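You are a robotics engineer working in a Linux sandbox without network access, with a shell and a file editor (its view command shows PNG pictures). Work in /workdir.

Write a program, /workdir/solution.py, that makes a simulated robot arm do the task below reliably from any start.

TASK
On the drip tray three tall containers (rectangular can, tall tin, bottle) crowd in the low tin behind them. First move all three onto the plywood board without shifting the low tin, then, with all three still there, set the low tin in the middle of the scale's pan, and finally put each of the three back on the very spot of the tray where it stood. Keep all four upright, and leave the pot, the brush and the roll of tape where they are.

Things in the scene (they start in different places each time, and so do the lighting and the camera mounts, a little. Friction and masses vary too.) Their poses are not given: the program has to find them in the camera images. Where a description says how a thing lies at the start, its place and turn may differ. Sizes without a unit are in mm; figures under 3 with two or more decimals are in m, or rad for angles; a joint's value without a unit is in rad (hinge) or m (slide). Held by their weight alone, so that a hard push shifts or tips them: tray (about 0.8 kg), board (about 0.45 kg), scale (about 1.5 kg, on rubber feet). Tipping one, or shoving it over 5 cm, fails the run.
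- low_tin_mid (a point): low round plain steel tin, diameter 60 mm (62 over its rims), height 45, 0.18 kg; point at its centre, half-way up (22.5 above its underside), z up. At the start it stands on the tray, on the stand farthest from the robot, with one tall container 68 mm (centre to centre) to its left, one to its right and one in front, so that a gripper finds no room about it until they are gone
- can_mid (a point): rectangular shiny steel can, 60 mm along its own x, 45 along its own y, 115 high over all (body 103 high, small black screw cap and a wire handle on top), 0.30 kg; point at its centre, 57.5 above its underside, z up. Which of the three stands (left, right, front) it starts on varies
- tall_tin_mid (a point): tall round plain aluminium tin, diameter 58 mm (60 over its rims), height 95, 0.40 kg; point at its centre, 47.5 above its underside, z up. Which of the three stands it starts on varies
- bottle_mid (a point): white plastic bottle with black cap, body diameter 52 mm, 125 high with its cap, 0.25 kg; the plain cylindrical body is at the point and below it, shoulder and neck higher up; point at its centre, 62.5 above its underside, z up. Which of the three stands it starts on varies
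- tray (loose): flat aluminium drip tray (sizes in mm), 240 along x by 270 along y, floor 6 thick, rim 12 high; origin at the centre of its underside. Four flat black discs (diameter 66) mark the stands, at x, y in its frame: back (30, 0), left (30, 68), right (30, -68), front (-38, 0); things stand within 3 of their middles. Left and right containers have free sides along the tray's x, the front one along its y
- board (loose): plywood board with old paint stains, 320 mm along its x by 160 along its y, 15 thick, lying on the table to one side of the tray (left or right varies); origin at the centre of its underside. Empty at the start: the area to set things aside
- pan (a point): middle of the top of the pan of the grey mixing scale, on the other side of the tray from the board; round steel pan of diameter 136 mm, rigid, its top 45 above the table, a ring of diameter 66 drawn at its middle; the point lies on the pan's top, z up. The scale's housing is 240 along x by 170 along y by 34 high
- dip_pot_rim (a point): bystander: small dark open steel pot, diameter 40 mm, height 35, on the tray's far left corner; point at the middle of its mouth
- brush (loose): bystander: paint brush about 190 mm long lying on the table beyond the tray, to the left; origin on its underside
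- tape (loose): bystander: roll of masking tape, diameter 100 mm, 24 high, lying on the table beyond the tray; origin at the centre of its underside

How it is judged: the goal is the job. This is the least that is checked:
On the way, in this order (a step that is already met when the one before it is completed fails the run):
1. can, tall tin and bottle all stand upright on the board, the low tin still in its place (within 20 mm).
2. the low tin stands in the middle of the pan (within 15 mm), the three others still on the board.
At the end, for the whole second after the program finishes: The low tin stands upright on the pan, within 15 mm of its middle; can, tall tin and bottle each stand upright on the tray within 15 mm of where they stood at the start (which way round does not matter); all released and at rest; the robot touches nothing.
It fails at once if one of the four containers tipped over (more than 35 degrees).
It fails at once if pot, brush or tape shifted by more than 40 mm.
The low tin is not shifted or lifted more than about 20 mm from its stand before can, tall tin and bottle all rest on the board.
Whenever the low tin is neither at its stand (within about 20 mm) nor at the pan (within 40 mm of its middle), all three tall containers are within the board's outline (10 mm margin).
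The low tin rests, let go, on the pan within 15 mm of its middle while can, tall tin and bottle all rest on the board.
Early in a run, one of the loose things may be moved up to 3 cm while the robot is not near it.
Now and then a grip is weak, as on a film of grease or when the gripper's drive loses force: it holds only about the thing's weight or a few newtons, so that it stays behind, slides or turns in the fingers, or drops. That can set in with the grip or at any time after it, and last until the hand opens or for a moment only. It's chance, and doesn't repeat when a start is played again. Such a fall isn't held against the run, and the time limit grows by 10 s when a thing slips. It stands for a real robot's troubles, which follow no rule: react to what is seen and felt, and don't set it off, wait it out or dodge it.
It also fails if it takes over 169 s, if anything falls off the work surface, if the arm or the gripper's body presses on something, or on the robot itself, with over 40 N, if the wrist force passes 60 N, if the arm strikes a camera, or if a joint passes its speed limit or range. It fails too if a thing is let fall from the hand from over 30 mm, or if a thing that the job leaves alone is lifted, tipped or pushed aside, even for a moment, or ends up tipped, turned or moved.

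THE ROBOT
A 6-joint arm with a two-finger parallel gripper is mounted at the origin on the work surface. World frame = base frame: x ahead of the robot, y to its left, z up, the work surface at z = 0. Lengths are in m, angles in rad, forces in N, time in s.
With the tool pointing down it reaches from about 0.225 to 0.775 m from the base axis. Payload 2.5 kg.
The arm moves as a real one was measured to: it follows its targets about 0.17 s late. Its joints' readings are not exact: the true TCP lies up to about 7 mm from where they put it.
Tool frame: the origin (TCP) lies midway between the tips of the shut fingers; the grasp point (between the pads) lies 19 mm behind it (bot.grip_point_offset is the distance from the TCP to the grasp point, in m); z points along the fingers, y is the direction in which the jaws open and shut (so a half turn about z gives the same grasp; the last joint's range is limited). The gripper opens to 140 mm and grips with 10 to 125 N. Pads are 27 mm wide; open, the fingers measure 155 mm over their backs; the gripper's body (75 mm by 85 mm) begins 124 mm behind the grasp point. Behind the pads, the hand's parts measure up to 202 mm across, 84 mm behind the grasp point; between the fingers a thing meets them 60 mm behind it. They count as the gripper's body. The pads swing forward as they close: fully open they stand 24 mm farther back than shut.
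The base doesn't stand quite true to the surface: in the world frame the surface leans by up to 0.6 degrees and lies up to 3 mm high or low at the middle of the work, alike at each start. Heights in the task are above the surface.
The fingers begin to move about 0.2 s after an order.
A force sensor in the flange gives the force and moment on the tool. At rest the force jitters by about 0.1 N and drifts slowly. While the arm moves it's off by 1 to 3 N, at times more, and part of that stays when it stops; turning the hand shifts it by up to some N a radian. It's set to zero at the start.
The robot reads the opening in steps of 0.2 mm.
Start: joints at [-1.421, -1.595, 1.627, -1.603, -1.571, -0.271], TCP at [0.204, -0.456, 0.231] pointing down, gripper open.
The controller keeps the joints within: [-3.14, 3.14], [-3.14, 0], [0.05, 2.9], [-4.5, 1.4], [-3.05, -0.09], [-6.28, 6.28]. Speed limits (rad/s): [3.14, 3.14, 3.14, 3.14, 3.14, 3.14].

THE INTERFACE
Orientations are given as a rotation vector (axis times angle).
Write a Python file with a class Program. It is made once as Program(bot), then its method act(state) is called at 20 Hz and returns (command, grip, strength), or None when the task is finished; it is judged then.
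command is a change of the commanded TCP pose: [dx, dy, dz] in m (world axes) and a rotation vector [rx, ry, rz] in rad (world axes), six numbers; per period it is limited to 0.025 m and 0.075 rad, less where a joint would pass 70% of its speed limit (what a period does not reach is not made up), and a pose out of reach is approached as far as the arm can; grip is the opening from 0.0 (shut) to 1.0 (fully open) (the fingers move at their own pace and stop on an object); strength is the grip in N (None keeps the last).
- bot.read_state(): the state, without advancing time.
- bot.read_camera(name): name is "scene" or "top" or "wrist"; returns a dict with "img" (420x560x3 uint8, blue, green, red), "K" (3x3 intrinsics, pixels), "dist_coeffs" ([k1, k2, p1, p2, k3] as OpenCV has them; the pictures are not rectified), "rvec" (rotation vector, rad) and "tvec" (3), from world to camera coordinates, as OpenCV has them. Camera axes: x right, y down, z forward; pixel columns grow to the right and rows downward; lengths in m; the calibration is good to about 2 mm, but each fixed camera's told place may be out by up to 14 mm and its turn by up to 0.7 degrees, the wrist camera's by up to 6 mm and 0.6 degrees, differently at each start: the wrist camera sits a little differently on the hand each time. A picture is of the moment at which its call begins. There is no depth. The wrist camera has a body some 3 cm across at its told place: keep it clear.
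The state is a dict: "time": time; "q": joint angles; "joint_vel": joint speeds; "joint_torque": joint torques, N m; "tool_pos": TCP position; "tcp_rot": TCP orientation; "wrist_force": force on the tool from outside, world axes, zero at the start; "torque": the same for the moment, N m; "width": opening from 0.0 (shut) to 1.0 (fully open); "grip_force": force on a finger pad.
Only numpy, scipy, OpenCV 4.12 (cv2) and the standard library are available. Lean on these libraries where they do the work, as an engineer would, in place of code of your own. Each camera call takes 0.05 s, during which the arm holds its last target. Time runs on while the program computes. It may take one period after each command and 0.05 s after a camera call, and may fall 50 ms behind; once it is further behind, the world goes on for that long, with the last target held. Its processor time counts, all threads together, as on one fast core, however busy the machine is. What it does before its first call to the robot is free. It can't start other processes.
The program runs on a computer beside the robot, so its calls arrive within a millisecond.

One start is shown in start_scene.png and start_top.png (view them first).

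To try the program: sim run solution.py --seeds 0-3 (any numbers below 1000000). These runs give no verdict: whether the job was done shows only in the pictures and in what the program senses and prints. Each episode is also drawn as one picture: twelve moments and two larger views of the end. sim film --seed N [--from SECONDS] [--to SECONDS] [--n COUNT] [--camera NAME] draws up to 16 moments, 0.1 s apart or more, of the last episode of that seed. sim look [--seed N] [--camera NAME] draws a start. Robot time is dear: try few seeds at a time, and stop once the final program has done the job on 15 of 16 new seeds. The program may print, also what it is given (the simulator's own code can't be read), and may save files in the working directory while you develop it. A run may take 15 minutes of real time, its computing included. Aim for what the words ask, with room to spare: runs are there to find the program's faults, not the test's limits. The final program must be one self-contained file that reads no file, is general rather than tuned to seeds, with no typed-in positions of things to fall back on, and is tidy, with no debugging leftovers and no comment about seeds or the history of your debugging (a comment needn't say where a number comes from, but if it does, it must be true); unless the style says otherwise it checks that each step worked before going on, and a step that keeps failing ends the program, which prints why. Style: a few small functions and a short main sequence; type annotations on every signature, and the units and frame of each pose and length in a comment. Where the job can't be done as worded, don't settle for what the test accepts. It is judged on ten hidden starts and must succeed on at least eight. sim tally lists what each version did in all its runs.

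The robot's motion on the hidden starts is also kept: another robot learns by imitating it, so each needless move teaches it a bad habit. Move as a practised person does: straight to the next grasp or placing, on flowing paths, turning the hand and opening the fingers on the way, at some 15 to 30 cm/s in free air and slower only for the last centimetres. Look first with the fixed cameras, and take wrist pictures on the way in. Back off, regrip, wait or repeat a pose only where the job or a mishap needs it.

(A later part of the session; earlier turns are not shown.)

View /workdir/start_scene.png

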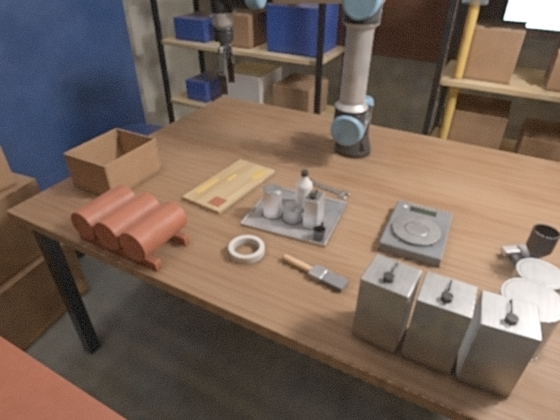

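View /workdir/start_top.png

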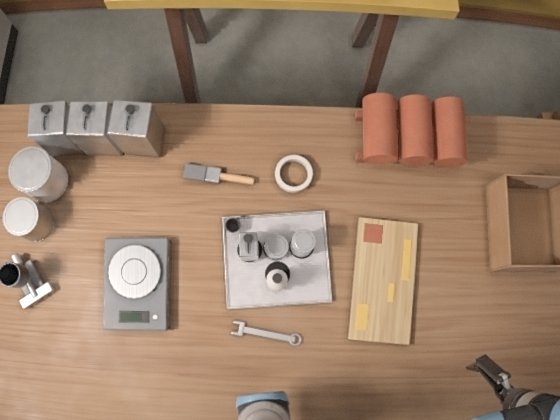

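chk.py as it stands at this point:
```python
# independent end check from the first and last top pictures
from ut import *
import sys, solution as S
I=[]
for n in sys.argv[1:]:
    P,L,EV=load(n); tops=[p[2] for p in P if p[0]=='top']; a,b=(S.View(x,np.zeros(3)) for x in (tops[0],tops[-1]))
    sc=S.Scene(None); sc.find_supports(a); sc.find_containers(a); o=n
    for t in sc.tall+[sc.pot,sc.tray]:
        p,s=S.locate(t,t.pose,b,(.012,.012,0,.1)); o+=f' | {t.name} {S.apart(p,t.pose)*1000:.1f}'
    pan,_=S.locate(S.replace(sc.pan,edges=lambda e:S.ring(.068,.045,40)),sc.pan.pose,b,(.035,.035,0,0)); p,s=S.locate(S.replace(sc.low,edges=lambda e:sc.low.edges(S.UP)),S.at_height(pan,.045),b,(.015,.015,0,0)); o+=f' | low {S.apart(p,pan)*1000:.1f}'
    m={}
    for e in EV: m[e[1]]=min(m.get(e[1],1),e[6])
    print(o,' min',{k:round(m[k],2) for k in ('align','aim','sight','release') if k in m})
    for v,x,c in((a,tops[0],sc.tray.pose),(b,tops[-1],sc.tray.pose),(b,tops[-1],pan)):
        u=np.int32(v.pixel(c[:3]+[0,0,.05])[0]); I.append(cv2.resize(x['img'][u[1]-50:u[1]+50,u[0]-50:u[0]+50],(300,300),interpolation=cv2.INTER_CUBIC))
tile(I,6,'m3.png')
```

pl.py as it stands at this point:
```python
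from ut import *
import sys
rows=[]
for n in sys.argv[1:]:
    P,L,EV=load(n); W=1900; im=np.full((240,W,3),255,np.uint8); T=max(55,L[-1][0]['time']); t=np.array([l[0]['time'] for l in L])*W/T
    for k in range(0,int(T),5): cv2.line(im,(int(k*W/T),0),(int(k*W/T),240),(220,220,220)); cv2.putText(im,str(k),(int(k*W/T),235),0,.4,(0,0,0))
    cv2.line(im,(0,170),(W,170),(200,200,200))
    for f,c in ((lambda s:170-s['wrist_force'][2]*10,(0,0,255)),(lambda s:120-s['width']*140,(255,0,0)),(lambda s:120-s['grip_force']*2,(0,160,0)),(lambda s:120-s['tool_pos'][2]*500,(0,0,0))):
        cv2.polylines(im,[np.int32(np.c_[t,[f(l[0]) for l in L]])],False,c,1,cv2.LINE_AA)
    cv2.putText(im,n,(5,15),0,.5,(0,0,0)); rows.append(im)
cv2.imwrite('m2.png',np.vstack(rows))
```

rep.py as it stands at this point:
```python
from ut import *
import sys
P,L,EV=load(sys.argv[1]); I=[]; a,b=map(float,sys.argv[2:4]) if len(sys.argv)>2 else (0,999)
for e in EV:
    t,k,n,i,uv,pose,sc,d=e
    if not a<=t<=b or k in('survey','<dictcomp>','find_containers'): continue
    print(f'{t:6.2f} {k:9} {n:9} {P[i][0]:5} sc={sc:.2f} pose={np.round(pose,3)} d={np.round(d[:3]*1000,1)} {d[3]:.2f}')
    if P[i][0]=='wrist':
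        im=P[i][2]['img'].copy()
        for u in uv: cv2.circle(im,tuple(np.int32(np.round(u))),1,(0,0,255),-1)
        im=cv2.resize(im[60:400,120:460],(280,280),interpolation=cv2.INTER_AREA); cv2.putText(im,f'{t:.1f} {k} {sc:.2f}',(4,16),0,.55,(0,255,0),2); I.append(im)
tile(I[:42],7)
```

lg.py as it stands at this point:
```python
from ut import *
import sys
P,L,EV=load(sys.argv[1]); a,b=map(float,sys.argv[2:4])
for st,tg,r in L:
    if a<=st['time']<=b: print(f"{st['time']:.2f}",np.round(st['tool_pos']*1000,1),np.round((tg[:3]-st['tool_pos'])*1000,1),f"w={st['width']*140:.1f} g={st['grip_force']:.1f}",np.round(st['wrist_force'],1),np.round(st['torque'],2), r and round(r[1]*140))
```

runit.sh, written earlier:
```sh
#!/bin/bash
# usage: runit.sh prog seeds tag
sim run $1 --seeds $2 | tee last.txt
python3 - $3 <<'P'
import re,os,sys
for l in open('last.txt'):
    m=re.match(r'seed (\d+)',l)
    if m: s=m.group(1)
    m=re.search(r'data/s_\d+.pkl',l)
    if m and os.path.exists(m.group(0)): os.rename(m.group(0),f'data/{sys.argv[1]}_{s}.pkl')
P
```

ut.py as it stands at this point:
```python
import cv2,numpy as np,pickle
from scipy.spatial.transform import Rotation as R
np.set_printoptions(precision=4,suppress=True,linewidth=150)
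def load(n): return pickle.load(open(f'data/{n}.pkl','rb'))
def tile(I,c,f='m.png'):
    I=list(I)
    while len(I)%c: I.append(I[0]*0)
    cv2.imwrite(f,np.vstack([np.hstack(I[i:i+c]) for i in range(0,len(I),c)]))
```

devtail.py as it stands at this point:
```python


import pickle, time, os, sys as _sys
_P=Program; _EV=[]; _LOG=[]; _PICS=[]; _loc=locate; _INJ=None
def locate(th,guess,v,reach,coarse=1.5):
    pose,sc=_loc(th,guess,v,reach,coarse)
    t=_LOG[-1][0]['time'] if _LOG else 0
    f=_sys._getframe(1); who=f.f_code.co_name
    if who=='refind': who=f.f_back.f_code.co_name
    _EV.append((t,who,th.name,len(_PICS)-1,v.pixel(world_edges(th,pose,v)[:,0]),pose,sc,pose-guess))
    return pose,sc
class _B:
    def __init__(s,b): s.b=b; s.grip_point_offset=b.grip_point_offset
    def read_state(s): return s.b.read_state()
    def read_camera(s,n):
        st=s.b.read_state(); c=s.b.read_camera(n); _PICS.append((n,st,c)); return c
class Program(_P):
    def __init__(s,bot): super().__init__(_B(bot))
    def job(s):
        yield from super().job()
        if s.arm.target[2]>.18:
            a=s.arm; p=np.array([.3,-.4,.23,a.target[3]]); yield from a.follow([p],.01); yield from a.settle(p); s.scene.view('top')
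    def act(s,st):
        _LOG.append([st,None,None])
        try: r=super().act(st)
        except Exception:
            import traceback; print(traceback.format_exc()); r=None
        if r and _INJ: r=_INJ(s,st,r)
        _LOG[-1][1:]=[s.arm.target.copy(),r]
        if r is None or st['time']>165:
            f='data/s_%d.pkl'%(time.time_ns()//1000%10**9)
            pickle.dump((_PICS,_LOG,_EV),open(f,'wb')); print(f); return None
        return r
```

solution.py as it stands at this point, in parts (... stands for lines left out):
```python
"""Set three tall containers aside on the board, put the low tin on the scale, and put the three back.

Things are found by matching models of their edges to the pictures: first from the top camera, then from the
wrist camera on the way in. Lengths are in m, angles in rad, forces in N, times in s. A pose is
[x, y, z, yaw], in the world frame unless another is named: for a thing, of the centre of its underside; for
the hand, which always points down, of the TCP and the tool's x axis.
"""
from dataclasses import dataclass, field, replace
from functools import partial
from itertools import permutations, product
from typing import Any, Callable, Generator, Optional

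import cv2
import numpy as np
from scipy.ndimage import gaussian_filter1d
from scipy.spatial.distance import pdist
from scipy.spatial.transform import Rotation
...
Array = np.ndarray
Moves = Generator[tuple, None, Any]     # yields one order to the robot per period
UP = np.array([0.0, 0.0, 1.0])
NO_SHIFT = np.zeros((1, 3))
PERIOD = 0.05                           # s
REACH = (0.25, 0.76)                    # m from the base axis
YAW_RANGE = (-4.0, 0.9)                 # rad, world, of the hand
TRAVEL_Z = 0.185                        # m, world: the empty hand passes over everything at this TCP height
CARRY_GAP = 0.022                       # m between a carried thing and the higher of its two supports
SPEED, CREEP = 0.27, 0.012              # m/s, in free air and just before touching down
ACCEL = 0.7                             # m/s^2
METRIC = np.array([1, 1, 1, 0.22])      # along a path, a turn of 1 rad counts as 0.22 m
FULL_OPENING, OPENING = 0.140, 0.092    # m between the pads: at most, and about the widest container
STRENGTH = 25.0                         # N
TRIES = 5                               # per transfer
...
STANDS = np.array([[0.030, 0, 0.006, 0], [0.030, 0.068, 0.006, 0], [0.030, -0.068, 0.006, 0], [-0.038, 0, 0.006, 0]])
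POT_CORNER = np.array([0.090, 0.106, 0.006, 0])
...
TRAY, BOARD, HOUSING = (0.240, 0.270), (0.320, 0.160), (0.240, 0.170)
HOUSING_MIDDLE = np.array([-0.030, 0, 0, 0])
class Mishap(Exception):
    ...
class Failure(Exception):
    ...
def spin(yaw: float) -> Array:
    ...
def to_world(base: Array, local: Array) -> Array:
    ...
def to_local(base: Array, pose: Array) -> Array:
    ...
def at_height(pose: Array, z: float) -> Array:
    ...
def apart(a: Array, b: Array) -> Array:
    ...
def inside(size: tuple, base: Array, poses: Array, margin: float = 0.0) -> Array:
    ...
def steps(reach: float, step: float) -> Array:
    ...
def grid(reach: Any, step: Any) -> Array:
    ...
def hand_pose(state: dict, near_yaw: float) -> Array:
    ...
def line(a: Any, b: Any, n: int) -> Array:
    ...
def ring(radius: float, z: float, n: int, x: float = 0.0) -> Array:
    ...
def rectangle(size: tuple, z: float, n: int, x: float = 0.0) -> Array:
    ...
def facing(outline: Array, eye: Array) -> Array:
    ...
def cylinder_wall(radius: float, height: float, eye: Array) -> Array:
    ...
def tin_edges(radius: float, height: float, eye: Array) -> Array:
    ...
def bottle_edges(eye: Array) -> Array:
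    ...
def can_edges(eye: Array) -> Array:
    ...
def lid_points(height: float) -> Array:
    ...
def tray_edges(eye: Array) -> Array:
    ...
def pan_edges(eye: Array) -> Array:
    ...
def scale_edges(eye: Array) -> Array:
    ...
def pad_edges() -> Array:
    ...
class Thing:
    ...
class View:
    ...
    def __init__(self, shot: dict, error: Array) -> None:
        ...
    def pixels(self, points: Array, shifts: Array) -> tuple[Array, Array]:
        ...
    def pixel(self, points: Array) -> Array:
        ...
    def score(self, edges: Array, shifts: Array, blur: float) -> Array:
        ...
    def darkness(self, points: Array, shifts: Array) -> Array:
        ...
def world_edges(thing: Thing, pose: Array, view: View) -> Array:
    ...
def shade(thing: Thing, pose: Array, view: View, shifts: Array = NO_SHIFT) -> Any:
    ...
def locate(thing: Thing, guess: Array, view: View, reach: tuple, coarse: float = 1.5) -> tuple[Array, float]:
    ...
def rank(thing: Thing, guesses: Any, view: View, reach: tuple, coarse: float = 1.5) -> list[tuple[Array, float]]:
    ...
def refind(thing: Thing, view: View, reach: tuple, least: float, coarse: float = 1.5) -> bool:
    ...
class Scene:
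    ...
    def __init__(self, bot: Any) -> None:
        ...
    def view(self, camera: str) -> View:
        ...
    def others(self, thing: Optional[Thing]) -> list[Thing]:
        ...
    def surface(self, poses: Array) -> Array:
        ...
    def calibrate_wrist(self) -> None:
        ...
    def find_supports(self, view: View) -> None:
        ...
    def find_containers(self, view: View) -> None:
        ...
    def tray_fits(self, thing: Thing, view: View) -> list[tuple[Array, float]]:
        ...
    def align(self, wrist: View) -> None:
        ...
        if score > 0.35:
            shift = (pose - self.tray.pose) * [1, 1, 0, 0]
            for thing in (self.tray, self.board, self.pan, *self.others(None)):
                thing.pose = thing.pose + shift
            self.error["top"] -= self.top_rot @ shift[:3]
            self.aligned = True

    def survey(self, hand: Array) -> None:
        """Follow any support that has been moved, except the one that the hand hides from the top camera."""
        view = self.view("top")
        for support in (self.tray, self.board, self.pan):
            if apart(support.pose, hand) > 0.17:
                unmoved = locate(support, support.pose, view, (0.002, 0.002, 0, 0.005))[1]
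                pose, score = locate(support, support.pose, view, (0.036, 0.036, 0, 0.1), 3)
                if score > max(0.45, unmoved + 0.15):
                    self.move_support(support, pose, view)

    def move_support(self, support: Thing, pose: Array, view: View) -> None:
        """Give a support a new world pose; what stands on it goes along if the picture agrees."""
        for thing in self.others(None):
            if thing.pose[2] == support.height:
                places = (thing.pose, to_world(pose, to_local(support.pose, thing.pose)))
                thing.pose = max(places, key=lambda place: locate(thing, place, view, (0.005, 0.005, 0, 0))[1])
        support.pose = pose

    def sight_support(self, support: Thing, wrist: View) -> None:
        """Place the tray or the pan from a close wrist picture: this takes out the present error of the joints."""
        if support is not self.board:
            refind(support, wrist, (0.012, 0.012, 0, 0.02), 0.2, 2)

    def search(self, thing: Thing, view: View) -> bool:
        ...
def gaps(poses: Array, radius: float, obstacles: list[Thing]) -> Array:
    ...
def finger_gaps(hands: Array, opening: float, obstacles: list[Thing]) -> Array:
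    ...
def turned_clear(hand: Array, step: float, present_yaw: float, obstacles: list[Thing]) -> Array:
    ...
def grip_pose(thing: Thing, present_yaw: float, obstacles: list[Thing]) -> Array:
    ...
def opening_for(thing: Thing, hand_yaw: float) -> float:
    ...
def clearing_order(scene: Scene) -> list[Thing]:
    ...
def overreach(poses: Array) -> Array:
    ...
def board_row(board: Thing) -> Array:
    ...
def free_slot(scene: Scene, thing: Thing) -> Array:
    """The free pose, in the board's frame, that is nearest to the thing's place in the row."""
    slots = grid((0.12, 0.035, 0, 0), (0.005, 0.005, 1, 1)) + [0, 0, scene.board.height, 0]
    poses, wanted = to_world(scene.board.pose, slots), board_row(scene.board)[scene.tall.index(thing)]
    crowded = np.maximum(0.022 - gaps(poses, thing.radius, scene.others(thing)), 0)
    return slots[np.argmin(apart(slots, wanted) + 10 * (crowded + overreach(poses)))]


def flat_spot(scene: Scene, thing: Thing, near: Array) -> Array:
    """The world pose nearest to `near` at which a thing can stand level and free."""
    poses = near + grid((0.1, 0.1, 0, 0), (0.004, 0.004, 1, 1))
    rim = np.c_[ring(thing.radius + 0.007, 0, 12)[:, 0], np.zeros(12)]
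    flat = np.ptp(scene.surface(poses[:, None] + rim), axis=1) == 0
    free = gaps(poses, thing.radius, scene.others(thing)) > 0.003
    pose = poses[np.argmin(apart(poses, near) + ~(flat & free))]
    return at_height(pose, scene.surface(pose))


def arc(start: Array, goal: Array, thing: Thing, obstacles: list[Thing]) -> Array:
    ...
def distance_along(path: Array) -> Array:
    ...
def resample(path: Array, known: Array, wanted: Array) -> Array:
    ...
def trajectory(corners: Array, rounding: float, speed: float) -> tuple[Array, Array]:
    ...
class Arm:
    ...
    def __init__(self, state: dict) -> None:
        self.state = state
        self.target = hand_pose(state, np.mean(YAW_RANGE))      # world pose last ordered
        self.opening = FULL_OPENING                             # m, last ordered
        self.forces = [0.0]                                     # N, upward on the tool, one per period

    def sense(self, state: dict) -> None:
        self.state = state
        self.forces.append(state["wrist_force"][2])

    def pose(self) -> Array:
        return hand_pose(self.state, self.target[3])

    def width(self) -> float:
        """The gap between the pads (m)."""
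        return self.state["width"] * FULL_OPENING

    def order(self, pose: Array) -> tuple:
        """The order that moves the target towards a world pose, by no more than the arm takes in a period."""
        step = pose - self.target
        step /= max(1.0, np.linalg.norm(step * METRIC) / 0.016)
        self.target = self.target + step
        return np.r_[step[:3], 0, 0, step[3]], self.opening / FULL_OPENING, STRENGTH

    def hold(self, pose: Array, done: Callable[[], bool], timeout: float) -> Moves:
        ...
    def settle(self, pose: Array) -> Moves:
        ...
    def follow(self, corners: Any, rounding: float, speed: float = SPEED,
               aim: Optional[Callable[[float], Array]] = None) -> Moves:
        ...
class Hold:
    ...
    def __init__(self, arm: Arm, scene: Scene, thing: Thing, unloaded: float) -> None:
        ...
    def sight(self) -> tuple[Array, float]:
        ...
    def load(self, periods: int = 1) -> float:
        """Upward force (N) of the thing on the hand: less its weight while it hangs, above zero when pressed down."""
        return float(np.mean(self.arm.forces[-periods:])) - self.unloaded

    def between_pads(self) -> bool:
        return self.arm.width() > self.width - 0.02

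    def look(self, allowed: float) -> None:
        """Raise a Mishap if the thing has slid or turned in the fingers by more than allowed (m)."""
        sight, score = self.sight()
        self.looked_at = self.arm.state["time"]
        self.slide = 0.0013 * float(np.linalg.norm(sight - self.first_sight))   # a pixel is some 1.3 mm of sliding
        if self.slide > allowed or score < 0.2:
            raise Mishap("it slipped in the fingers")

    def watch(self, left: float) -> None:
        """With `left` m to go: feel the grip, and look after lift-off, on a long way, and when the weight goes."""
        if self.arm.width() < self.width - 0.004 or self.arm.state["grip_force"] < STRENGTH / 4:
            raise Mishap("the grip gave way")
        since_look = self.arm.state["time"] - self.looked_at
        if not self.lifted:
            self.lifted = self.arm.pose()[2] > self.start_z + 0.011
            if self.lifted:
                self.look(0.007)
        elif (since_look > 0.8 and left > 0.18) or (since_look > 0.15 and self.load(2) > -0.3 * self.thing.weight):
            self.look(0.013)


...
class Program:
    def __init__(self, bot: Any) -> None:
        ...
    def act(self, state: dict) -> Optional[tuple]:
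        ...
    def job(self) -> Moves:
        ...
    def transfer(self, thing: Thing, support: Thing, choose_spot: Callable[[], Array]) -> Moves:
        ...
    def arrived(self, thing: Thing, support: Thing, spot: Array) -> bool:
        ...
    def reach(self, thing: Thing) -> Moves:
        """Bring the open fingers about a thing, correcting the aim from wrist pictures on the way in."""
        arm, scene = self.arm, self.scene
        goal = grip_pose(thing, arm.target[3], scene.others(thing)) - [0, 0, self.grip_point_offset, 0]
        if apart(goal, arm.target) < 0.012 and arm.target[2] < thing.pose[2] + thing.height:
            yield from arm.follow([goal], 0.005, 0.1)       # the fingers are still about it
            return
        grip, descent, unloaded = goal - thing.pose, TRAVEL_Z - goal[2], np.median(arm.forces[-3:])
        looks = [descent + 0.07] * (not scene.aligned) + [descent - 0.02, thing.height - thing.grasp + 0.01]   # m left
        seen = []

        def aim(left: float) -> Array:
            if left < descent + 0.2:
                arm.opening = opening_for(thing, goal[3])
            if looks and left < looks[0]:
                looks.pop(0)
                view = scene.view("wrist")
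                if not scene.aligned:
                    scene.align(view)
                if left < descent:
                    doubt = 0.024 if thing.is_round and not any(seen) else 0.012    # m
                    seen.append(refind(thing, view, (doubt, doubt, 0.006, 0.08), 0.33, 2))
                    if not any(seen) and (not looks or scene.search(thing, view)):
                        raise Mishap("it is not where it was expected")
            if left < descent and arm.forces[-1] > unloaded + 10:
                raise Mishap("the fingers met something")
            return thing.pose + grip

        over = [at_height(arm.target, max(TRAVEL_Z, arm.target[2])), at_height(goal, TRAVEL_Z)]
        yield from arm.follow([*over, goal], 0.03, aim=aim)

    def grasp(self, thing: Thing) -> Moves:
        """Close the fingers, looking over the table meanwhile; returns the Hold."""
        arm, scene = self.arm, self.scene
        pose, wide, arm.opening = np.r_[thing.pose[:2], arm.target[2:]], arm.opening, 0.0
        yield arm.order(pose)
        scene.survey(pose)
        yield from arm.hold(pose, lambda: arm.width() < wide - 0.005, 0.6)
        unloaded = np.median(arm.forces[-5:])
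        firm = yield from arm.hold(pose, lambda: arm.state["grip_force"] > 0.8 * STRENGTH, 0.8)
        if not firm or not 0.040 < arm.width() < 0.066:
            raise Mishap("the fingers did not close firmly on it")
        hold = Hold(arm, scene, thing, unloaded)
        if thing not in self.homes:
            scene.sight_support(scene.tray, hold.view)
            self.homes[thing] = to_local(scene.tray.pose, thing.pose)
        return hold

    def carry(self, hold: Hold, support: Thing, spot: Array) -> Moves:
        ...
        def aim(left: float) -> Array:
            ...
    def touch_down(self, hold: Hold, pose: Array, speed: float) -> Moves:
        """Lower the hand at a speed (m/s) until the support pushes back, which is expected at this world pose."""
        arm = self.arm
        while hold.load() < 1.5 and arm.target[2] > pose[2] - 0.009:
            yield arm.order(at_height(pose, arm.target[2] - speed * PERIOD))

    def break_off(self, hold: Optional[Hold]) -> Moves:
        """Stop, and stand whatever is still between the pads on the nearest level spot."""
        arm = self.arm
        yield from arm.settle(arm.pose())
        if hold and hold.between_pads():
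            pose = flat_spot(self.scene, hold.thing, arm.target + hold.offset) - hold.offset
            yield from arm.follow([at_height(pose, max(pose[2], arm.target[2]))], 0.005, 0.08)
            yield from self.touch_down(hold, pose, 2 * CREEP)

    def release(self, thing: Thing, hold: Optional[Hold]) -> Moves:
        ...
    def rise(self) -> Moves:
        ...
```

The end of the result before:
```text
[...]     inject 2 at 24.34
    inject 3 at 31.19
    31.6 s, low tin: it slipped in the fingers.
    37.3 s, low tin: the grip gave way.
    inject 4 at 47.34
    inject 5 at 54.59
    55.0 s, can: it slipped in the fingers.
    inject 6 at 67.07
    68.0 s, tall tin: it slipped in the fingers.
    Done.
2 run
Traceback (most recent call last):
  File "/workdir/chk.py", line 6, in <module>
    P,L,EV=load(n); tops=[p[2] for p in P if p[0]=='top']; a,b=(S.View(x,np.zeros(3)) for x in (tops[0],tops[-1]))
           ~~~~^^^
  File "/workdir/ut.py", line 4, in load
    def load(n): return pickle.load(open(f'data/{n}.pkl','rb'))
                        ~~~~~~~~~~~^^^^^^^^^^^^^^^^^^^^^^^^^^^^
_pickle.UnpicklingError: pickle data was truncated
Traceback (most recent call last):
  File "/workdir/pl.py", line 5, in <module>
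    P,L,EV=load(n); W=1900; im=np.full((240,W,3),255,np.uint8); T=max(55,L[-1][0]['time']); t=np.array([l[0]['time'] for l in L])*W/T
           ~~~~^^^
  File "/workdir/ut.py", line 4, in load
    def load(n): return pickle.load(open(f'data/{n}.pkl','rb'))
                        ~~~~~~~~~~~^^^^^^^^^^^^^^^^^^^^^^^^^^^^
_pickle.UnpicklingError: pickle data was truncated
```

```bash
cd /workdir; rm data/i_*; sed -i "s/pickle.dump((_PICS,_LOG,_EV)/[c.update(img=cv2.imencode('.jpg',c['img'],[1,97])[1]) for _,_,c in _PICS]; pickle.dump((_PICS,_LOG,_EV)/" devtail.py
python3 - <<'E'
s=open('ut.py').read().replace("def load(n): return pickle.load(open(f'data/{n}.pkl','rb'))","""def load(n):
    d=pickle.load(open(f'data/{n}.pkl','rb'))
    for p in d[0]:
        if p[2]['img'].ndim<3: p[2]['img']=cv2.imdecode(p[2]['img'],1)
    return d"""); open('ut.py','w').write(s)
E
sim film --seed 149 --from 31 --to 40 --n 16 --camera wrist; grep drawn last.txt
```

```text
picture: /workdir/pics/part_0_149.png
seed 102 drawn, picture: /workdir/pics/film_20_102.png
seed 149 drawn, picture: /workdir/pics/film_20_149.png
```

View /workdir/pics/part_0_149.png

View /workdir/pics/film_20_102.png

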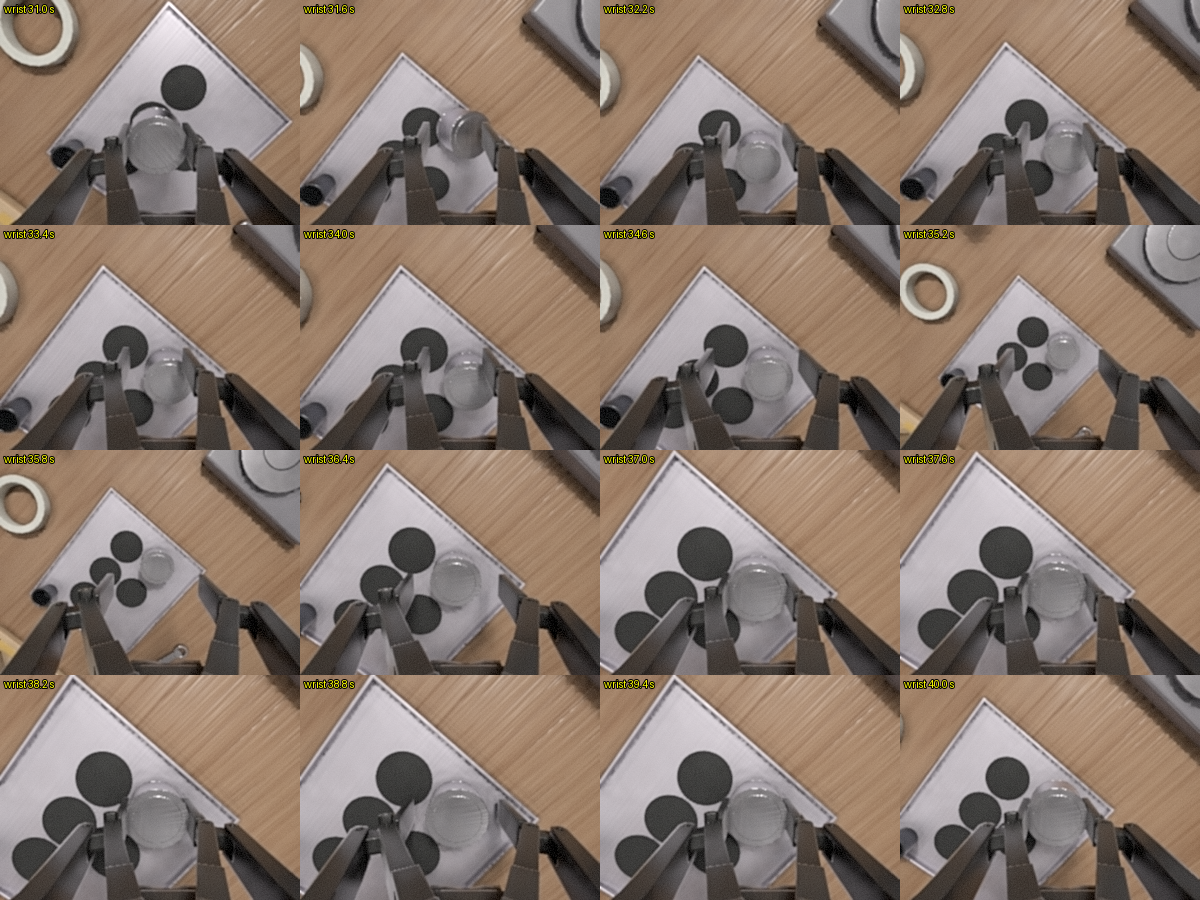

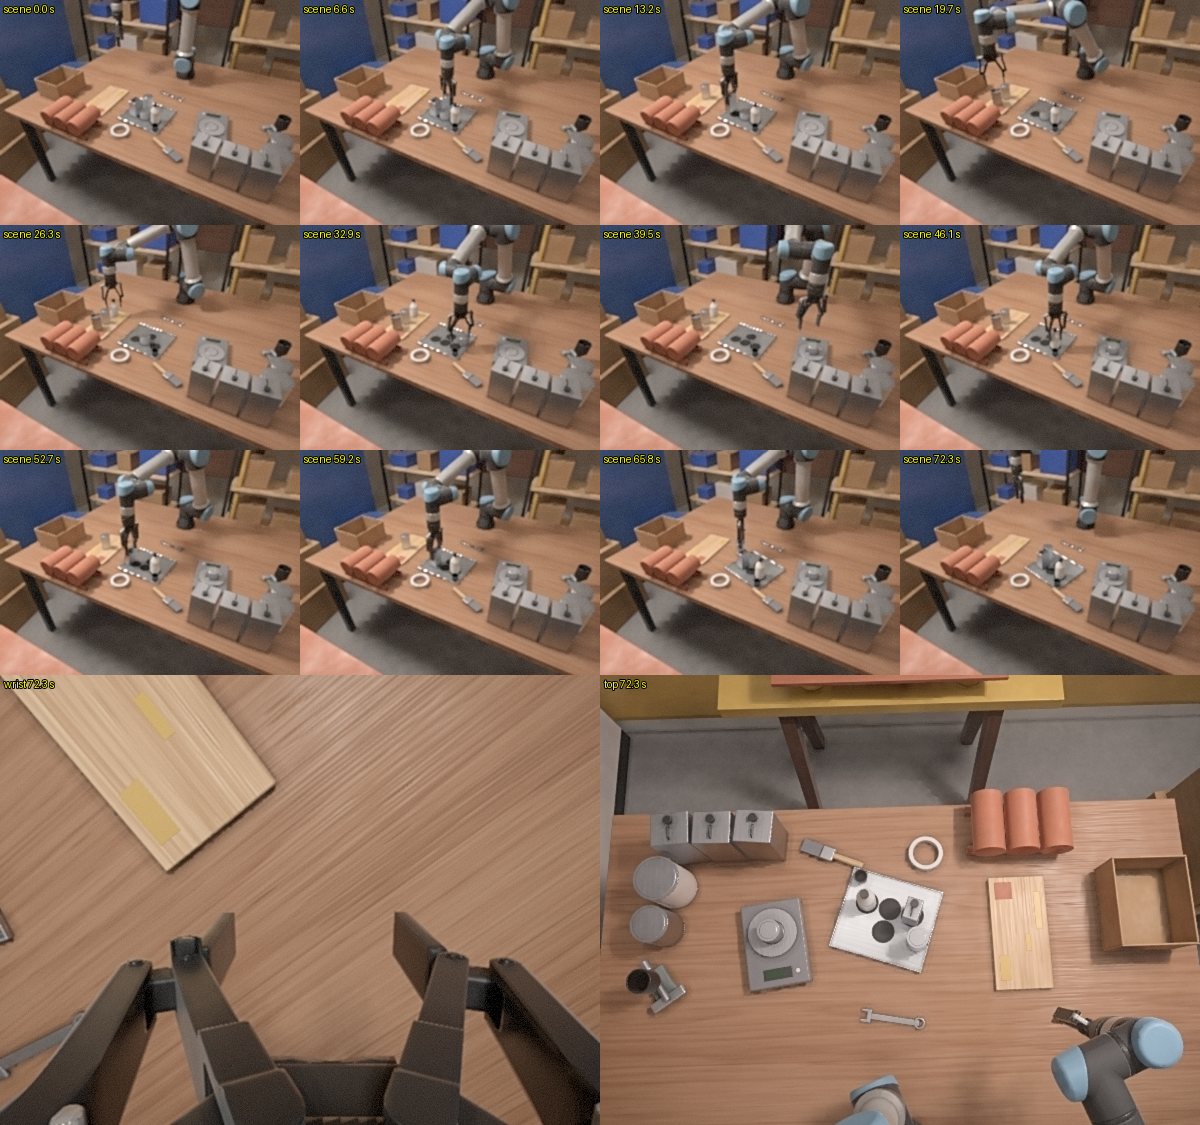

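```bash
cd /workdir; sim film --seed 102 --from 63.2 --to 66.2 --n 16 --camera wrist
```

```text
picture: /workdir/pics/part_1_102.png
```

View /workdir/pics/part_1_102.png

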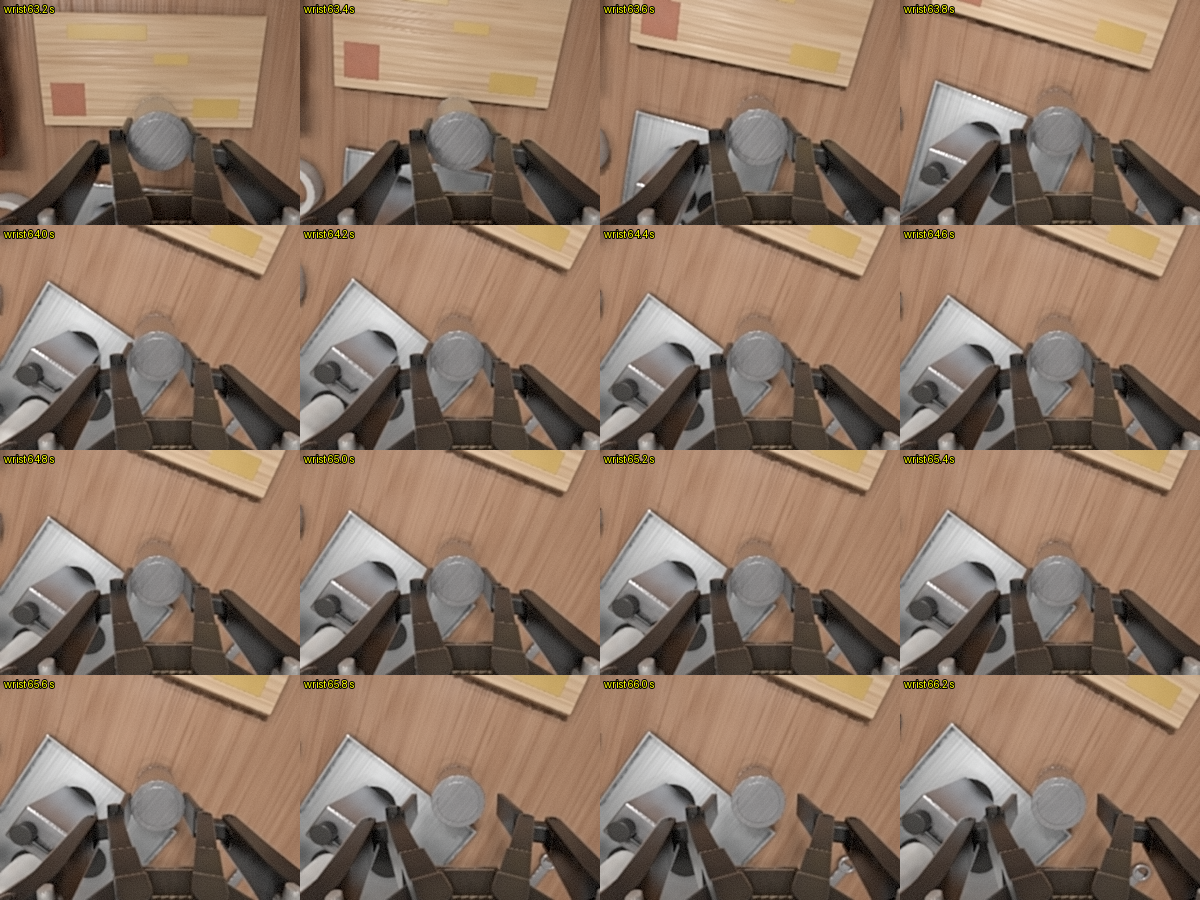

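```bash
cd /workdir; python3 - <<'E'
from ut import *
Z=[];XY=[];n=0
for f in ['a_0','a_1','a_2','a_3','a_4','b_5','b_6','b_7','b_8']:
    P,L,EV=load(f); F=np.array([l[0]['wrist_force'] for l in L]); g=np.array([l[0]['grip_force'] for l in L]); z=np.array([l[0]['tool_pos'][2] for l in L])
    on=np.flatnonzero(np.diff((g>10)*1)==1); off=np.flatnonzero(np.diff((g>10)*1)==-1)
    for a,b in zip(on,off):
        i0=a+np.argmax(z[a:b]>z[a]+.011)+1; i1=b-np.argmax(z[a:b][::-1]>z[b]+.012); n+=1
        for i in range(i0,i1):
            d=F[i]-np.median(F[i-5:i],0); Z.append(d[2]); XY.append(np.hypot(*d[:2]))
Z=np.array(Z);XY=np.array(XY); print(n,len(Z))
for t in (1,1.25,1.5,2,2.5,3,3.5): print(t,'per carry: z',round((abs(Z)>t).sum()/n,2),'z up',round((Z>t).sum()/n,2),'xy',round((XY>t).sum()/n,2))
E
```

```text
63 2195
1 per carry: z 2.78 z up 1.84 xy 10.46
1.25 per carry: z 1.02 z up 0.83 xy 5.6
1.5 per carry: z 0.4 z up 0.37 xy 2.59
2 per carry: z 0.1 z up 0.1 xy 0.48
2.5 per carry: z 0.0 z up 0.0 xy 0.1
3 per carry: z 0.0 z up 0.0 xy 0.0
3.5 per carry: z 0.0 z up 0.0 xy 0.0
```

```bash
cd /workdir; export OMP_NUM_THREADS=1 OPENBLAS_NUM_THREADS=1; python3 - <<'E'
s=open('solution.py').read()
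def rp(a,b):
    global s
    assert s.count(a)==1,(s.count(a),a); s=s.replace(a,b)
a=s.index("    def survey"); b=s.index("    def sight_support")
s=s[:a]+'''    def survey(self, hand: Array) -> None:
        """Follow any support that has been moved, except the one that the hand hides from the top camera."""
        view = self.view("top")
        for support in (self.tray, self.board, self.pan):
            if apart(support.pose, hand) > 0.17:
                self.track(support, view, (0.036, 0.036, 0, 0.1), 0.45)

    def track(self, support: Thing, view: View, reach: tuple, least: float) -> None:
        """Move a support if it clearly fits better elsewhere; what stands on it goes along if the picture agrees."""
        unmoved = locate(support, support.pose, view, (0.002, 0.002, 0, 0.005))[1]
        pose, score = locate(support, support.pose, view, reach, 3)
        if score > max(least, unmoved + 0.15):
            for thing in self.others(None):
                if thing.pose[2] == support.height:
                    places = (thing.pose, to_world(pose, to_local(support.pose, thing.pose)))
                    thing.pose = max(places, key=lambda place: locate(thing, place, view, (0.005, 0.005, 0, 0))[1])
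            support.pose = pose

'''+s[b:]
a=s.index("def flat_spot"); b=s.index("def arc(")
s=s[:a]+'''def flat_spot(scene: Scene, thing: Thing, near: Array) -> tuple[Array, bool]:
    """The world pose nearest to `near`, by choice on the low side of an edge, where a thing can stand level
    and free; and whether it is a step up."""
    poses = near + grid((0.1, 0.1, 0, 0), (0.004, 0.004, 1, 1))
    rim = np.c_[ring(thing.radius + 0.007, 0, 12)[:, 0], np.zeros(12)]
    under = scene.surface(poses[:, None] + rim)
    usable = (np.ptp(under, axis=1) == 0) & (gaps(poses, thing.radius, scene.others(thing)) > 0.003)
    step_up = under[:, 0] > scene.surface(near + rim).min()
    best = np.argmin(apart(poses, near) + 0.04 * step_up + ~usable)
    return at_height(poses[best], under[best, 0]), bool(step_up[best])


'''+s[b:]
rp('''            pose = flat_spot(self.scene, hold.thing, arm.target + hold.offset) - hold.offset
            yield from arm.follow([at_height(pose, max(pose[2], arm.target[2]))], 0.005, 0.08)
            yield from self.touch_down(hold, pose, 2 * CREEP)
''','''            spot, step_up = flat_spot(scene, hold.thing, arm.target + hold.offset)
            pose = spot - hold.offset
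            z = max(pose[2], arm.target[2]) + 0.018 * step_up       # it may hang as low as the table
            yield from arm.follow([at_height(arm.target, z), at_height(pose, z)], 0.003, 0.08)
            yield from self.touch_down(hold, pose, 2 * CREEP)
        if hold:
            scene.track(scene.tray, scene.view("wrist"), (0.045, 0.045, 0, 0.2), 0.33)
''')
rp('''        arm = self.arm
        yield from arm.settle(arm.pose())''','''        arm, scene = self.arm, self.scene
        yield from arm.settle(arm.pose())''')
rp('''nearest level spot."""''','''nearest level spot. See if the tray was knocked."""''')
rp("while hold.load() < 1.5 and","while hold.between_pads() and hold.load() < 1.5 and")
rp("        self.forces = [0.0]                                     # N, upward on the tool, one per period","        self.states = deque([state], maxlen=6)                  # the last few, newest last")
rp("        self.forces.append(state[\"wrist_force\"][2])\n","        self.states.append(state)\n\n    def forces(self) -> Array:\n        \"\"\"The last few forces on the tool (N, world axes), newest last.\"\"\"\n        return np.array([state[\"wrist_force\"] for state in self.states])\n")
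rp("from dataclasses","from collections import deque\nfrom dataclasses")
rp("np.mean(self.arm.forces[-periods:])","np.mean(self.arm.forces()[-periods:, 2])")
rp("np.median(arm.forces[-3:])","np.median(arm.forces()[-3:, 2])")
rp("arm.forces[-1] >","arm.forces()[-1, 2] >")
rp("np.median(arm.forces[-5:])","np.median(arm.forces()[:, 2])")
rp('''    def look(self''','''    def feels_wrong(self) -> bool:
        """Whether the weight has gone, or the force has just jumped by more than moving makes it."""
        forces = self.arm.forces()
        jolt = forces[-1] - np.median(forces[:-1], 0)
        return self.load(2) > -0.3 * self.thing.weight or abs(jolt[2]) > 1.7 or np.hypot(*jolt[:2]) > 2.7

    def look(self''')
rp("(since_look > 0.15 and self.load(2) > -0.3 * self.thing.weight)","(since_look > 0.11 and self.feels_wrong())")
rp("and when the weight goes.","and when it feels wrong.")
rp('''arm.hold(pose, lambda: arm.state["grip_force"] > 0.8 * STRENGTH, 0.8)''','''arm.hold(pose, arm.grips, 0.8)''')
rp('''    def order(self''','''    def grips(self) -> bool:
        """Whether the fingers have come to rest and press firmly."""
        moved = abs(self.state["width"] - self.states[-2]["width"]) * FULL_OPENING
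        return moved < 0.001 and self.state["grip_force"] > 0.8 * STRENGTH

    def order(self''')
open('solution.py','w').write(s)
E
echo "[(0.95,.1,1.0),(0.9,.1,1.0),(1.5,99,2.2),(1.3,.1,1.0),(0.8,.1,2.2),(0.8,.1,1),(1.0,.1,1)]" > plan.txt
cat solution.py devtail.py inj.py > devi.py;  ./runit.sh devi.py 102,101 i ; python3 chk.py i_102 i_101; python3 pl.py i_102 i_101
```

View /workdir/m3.png

View /workdir/m2.png

```text
seed 102: ran (71.5 s, 1.2 s of it while the program computed)
  peaks (forces smoothed over 0.04 s; joint_speed as a share of its limit): {'wrist_N': 28.77, 'joint_speed': 0.37}
  printed:
    inject 0 at 5.17
    5.6 s, tall tin: it slipped in the fingers.
    inject 1 at 14.05
    14.3 s, can: it slipped in the fingers.
    inject 2 at 24.34
    24.9 s, bottle: it slipped in the fingers.
    inject 3 at 38.21
    inject 4 at 45.66
    46.0 s, bottle: the grip gave way.
    inject 5 at 54.99
    55.7 s, can: it slipped in the fingers.
    inject 6 at 65.01
    Done.
    data/s_36741420.pkl
seed 101: ran (26.41 s, 0.56 s of it while the program computed)
  peaks (forces smoothed over 0.04 s; joint_speed as a share of its limit): {'wrist_N': 21.73, 'joint_speed': 0.23}
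  printed:
    inject 0 at 4.77
    5.2 s, can: it slipped in the fingers.
    inject 1 at 13.64
    inject 2 at 20.99
    21.5 s, tall tin: it slipped in the fingers.
    Stopped: the tall tin is not to be seen standing upright.
    data/s_983064565.pkl
seed 101 drawn, picture: /workdir/pics/film_22_101.png
seed 102 drawn, picture: /workdir/pics/film_22_102.png
2 run
i_102 | can 1.8 | tall tin 9.1 | bottle 4.9 | pot 6.1 | tray 3.3 | low 4.4  min {'align': 0.63, 'aim': 0.44, 'sight': 0.39, 'release': 0.17}
i_101 | can 21.5 | bottle 22.9 | tall tin 15.0 | pot 1.8 | tray 1.3 | low 11.1  min {'align': 0.57, 'aim': 0.49, 'sight': 0.35, 'release': 0.16}
```

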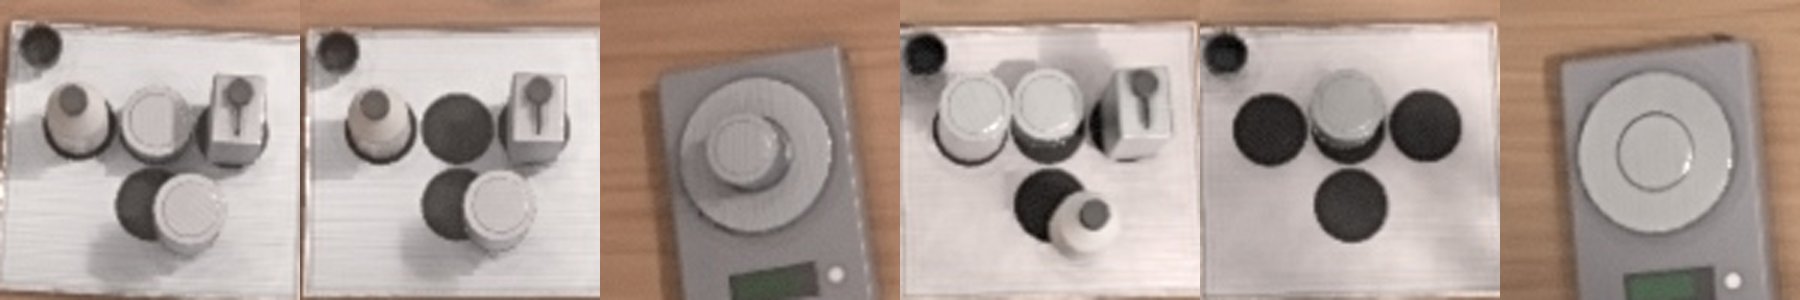

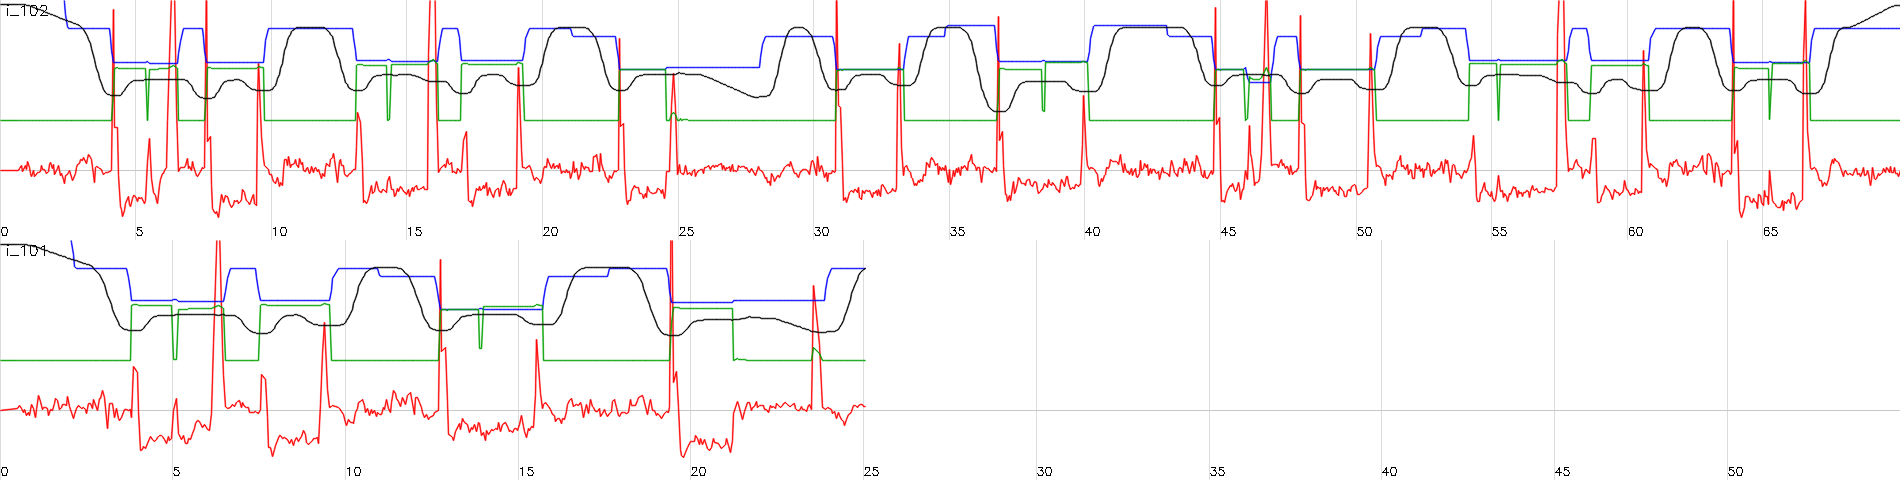

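```bash
cd /workdir; sim film --seed 101 --from 21.1 --to 25.6 --n 16 --camera wrist; python3 rep.py i_101 21 27;  python3 rep.py i_102 62 70 | grep -v sight\ ; python3 lg.py i_101 21.1 22.2 | cut -c1-100
```

View /workdir/pics/part_2_101.png

```text
picture: /workdir/pics/part_2_101.png
 21.24 sight     tall tin  wrist sc=0.56 pose=[ 0.525 -0.231  0.029  0.136] d=[-1.4 -1.2 -7.7] 0.00
 21.39 sight     tall tin  wrist sc=0.35 pose=[ 0.522 -0.262  0.044  0.145] d=[ 1.7 -0.6  6.2] 0.00
 21.54 sight     tall tin  wrist sc=0.44 pose=[ 0.519 -0.286  0.029  0.153] d=[  3.8   1.2 -12. ] 0.00
 23.54 track     tray      wrist sc=0.17 pose=[ 0.612 -0.117  0.     0.035] d=[-0.3  3.   0. ] -0.01
 23.54 track     tray      wrist sc=0.17 pose=[ 0.613 -0.117  0.     0.033] d=[0.  3.1 0. ] -0.01
 23.71 track     tray      top   sc=0.90 pose=[ 0.61  -0.122  0.     0.029] d=[-2.3 -2.   0. ] -0.01
 23.71 track     tray      top   sc=0.90 pose=[ 0.61  -0.122  0.     0.031] d=[-2.3 -1.6  0. ] -0.01
 23.71 track     board     top   sc=0.61 pose=[ 0.547 -0.47   0.     0.017] d=[-0.7 -1.3  0. ] 0.01
 23.71 track     board     top   sc=0.61 pose=[ 0.547 -0.47   0.     0.016] d=[-0.8 -1.6  0. ] 0.01
 23.71 track     pan       top   sc=0.82 pose=[0.47  0.415 0.    0.139] d=[-0.7  1.   0. ] 0.00
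 23.71 track     pan       top   sc=0.82 pose=[0.47  0.416 0.    0.139] d=[-0.8  1.6  0. ] 0.00
 23.96 release   tall tin  wrist sc=0.16 pose=[ 0.53  -0.285  0.006  0.153] d=[15.  14.5  6. ] 0.00
 25.06 rank      tall tin  wrist sc=0.33 pose=[ 0.566 -0.358  0.006  0.153] d=[ 50.3 -59.2   0. ] 0.00
 25.06 rank      tall tin  wrist sc=0.32 pose=[ 0.565 -0.354  0.04   0.153] d=[ 49.5 -55.    0. ] 0.00
 25.06 search    tall tin  wrist sc=0.33 pose=[ 0.566 -0.358  0.003  0.153] d=[0. 0. 3.] 0.00
 62.81 aim       tall tin  wrist sc=0.66 pose=[ 0.567 -0.351  0.013 -0.089] d=[ 1.8  0.7 -2.1] 0.00
 63.11 aim       tall tin  wrist sc=0.65 pose=[ 0.567 -0.35   0.013 -0.089] d=[-0.2  0.9 -2.3] 0.00
 63.61 track     tray      top   sc=0.91 pose=[ 0.598 -0.031  0.    -0.018] d=[-1.3 -4.   0. ] -0.01
 63.61 track     tray      top   sc=0.91 pose=[ 0.599 -0.032  0.    -0.023] d=[-0.8 -4.8  0. ] -0.02
 63.61 track     pan       top   sc=0.71 pose=[0.577 0.345 0.    0.147] d=[-2. -6.  0.] 0.00
 63.61 track     pan       top   sc=0.70 pose=[0.578 0.345 0.    0.147] d=[-1.6 -5.6  0. ] 0.00
 65.56 sight_support tray      wrist sc=0.26 pose=[ 0.6   -0.027  0.    -0.006] d=[0.6 0.  0. ] -0.00
 66.26 sight_support tray      wrist sc=0.41 pose=[ 0.6   -0.027  0.    -0.009] d=[-0.3 -0.3  0. ] -0.00
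 66.56 track     board     top   sc=0.79 pose=[ 0.564 -0.352  0.     0.016] d=[ 0.  -0.7  0. ] 0.01
 66.56 track     board     top   sc=0.79 pose=[ 0.564 -0.351  0.     0.013] d=[0. 0. 0.] 0.00
 66.56 track     pan       top   sc=0.71 pose=[0.577 0.345 0.    0.147] d=[-2. -6.  0.] 0.00
 66.56 track     pan       top   sc=0.71 pose=[0.577 0.344 0.    0.147] d=[-2.4 -6.4  0. ] 0.00
 66.81 release   tall tin  wrist sc=0.62 pose=[ 0.545 -0.058  0.003  0.611] d=[-1.5  0.9 -3. ] 0.00
21.14 [ 531.3 -205.8   80. ] [-10.4 -50.2   0.2] w=57.3 g=25.7 [ 0.8  0.6 -4.3] [ 0.01 -0.01  0.02] 
21.19 [ 528.8 -217.9   80. ] [-10.2 -50.3   0.2] w=57.3 g=25.7 [ 1.   0.4 -3.1] [-0.02  0.    0.04] 
21.24 [ 526.5 -230.1   80.1] [-10.2 -50.3   2.5] w=59.3 g=0.0 [ 1.2  0.8 -0.3] [-0.01 -0.    0.05] 5
21.34 [ 522.2 -252.6   80.3] [ -8.3 -40.1   4. ] w=59.5 g=0.7 [1.9 0.6 0.9] [ 0.03 -0.46 -0.  ] 59
21.39 [ 520.6 -261.4   81. ] [ -9.  -43.6   5.1] w=59.5 g=0.5 [2.6 1.4 0.5] [ 0.17 -0.44  0.02] 59
21.49 [ 516.8 -279.4   82.8] [ -7.6 -37.8   4.5] w=59.5 g=0.3 [ 1.7 -0.  -0.9] [-0.22 -0.15  0.03] 5
21.54 [ 515.3 -287.    83.8] [ -2.9 -14.6   1.7] w=59.5 g=0.3 [ 0.5  1.7 -0.1] [ 0.05 -0.19  0.  ] 5
21.64 [ 512. -304.   86.] [ 3.2 17.  -2.2] w=59.5 g=0.0 [ 0.8 -2.5  0.7] [-0.4   0.07  0.03] 59
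21.69 [ 511.4 -307.3   86.2] [ 3.9 20.3 -2.5] w=59.5 g=0.0 [ 0.2 -3.2  0.7] [-0.57  0.12  0.03] 59
21.74 [ 511.9 -303.8   85.7] [ 3.4 16.8 -1.9] w=59.5 g=0.0 [ 0.6 -0.9 -0. ] [-0.2   0.04  0.04] 59
21.79 [ 513.1 -297.9   85. ] [ 2.2 10.9 -1.2] w=59.5 g=0.0 [0.9 2.  0.3] [ 0.13 -0.03  0.02] 59
21.84 [ 514.  -293.4   84.5] [ 1.3  6.4 -0.8] w=59.5 g=0.0 [0.7 1.5 0.3] [ 0.14 -0.04  0.03] 59
21.89 [ 514.7 -290.6   84.3] [ 0.6  3.6 -0.6] w=59.5 g=0.0 [0.8 1.  0.9] [ 0.09 -0.03  0.02] 59
21.94 [ 515.  -289.    84.1] [ 0.3  1.2 -0.4] w=59.5 g=0.0 [1.3 0.1 0.2] [ 0.07 -0.01  0.03] 59
21.99 [ 515.1 -288.1   84. ] [ 0.2 -1.7 -0.3] w=59.5 g=0.0 [1.2 0.4 0.4] [ 0.05 -0.01  0.03] 59
22.04 [ 515.2 -287.7   84. ] [ 0.1 -5.3 -0.2] w=59.5 g=0.0 [0.6 0.3 0.4] [ 0.05 -0.    0.04] 59
22.09 [ 515.2 -288.    83.9] [ 0.1 -8.2 -0.2] w=59.5 g=0.0 [0.7 0.4 0.4] [0.05 0.   0.04] 59
22.14 [ 515.3 -289.1   83.9] [ 0.  -9.1 -0.1] w=59.5 g=0.0 [0.8 0.8 0. ] [ 0.06 -0.01  0.03] 59
22.19 [ 515.3 -291.    83.9] [ 0.  -8.  -0.1] w=59.5 g=0.0 [1.  0.9 0.1] [ 0.02 -0.01  0.03] 59
```

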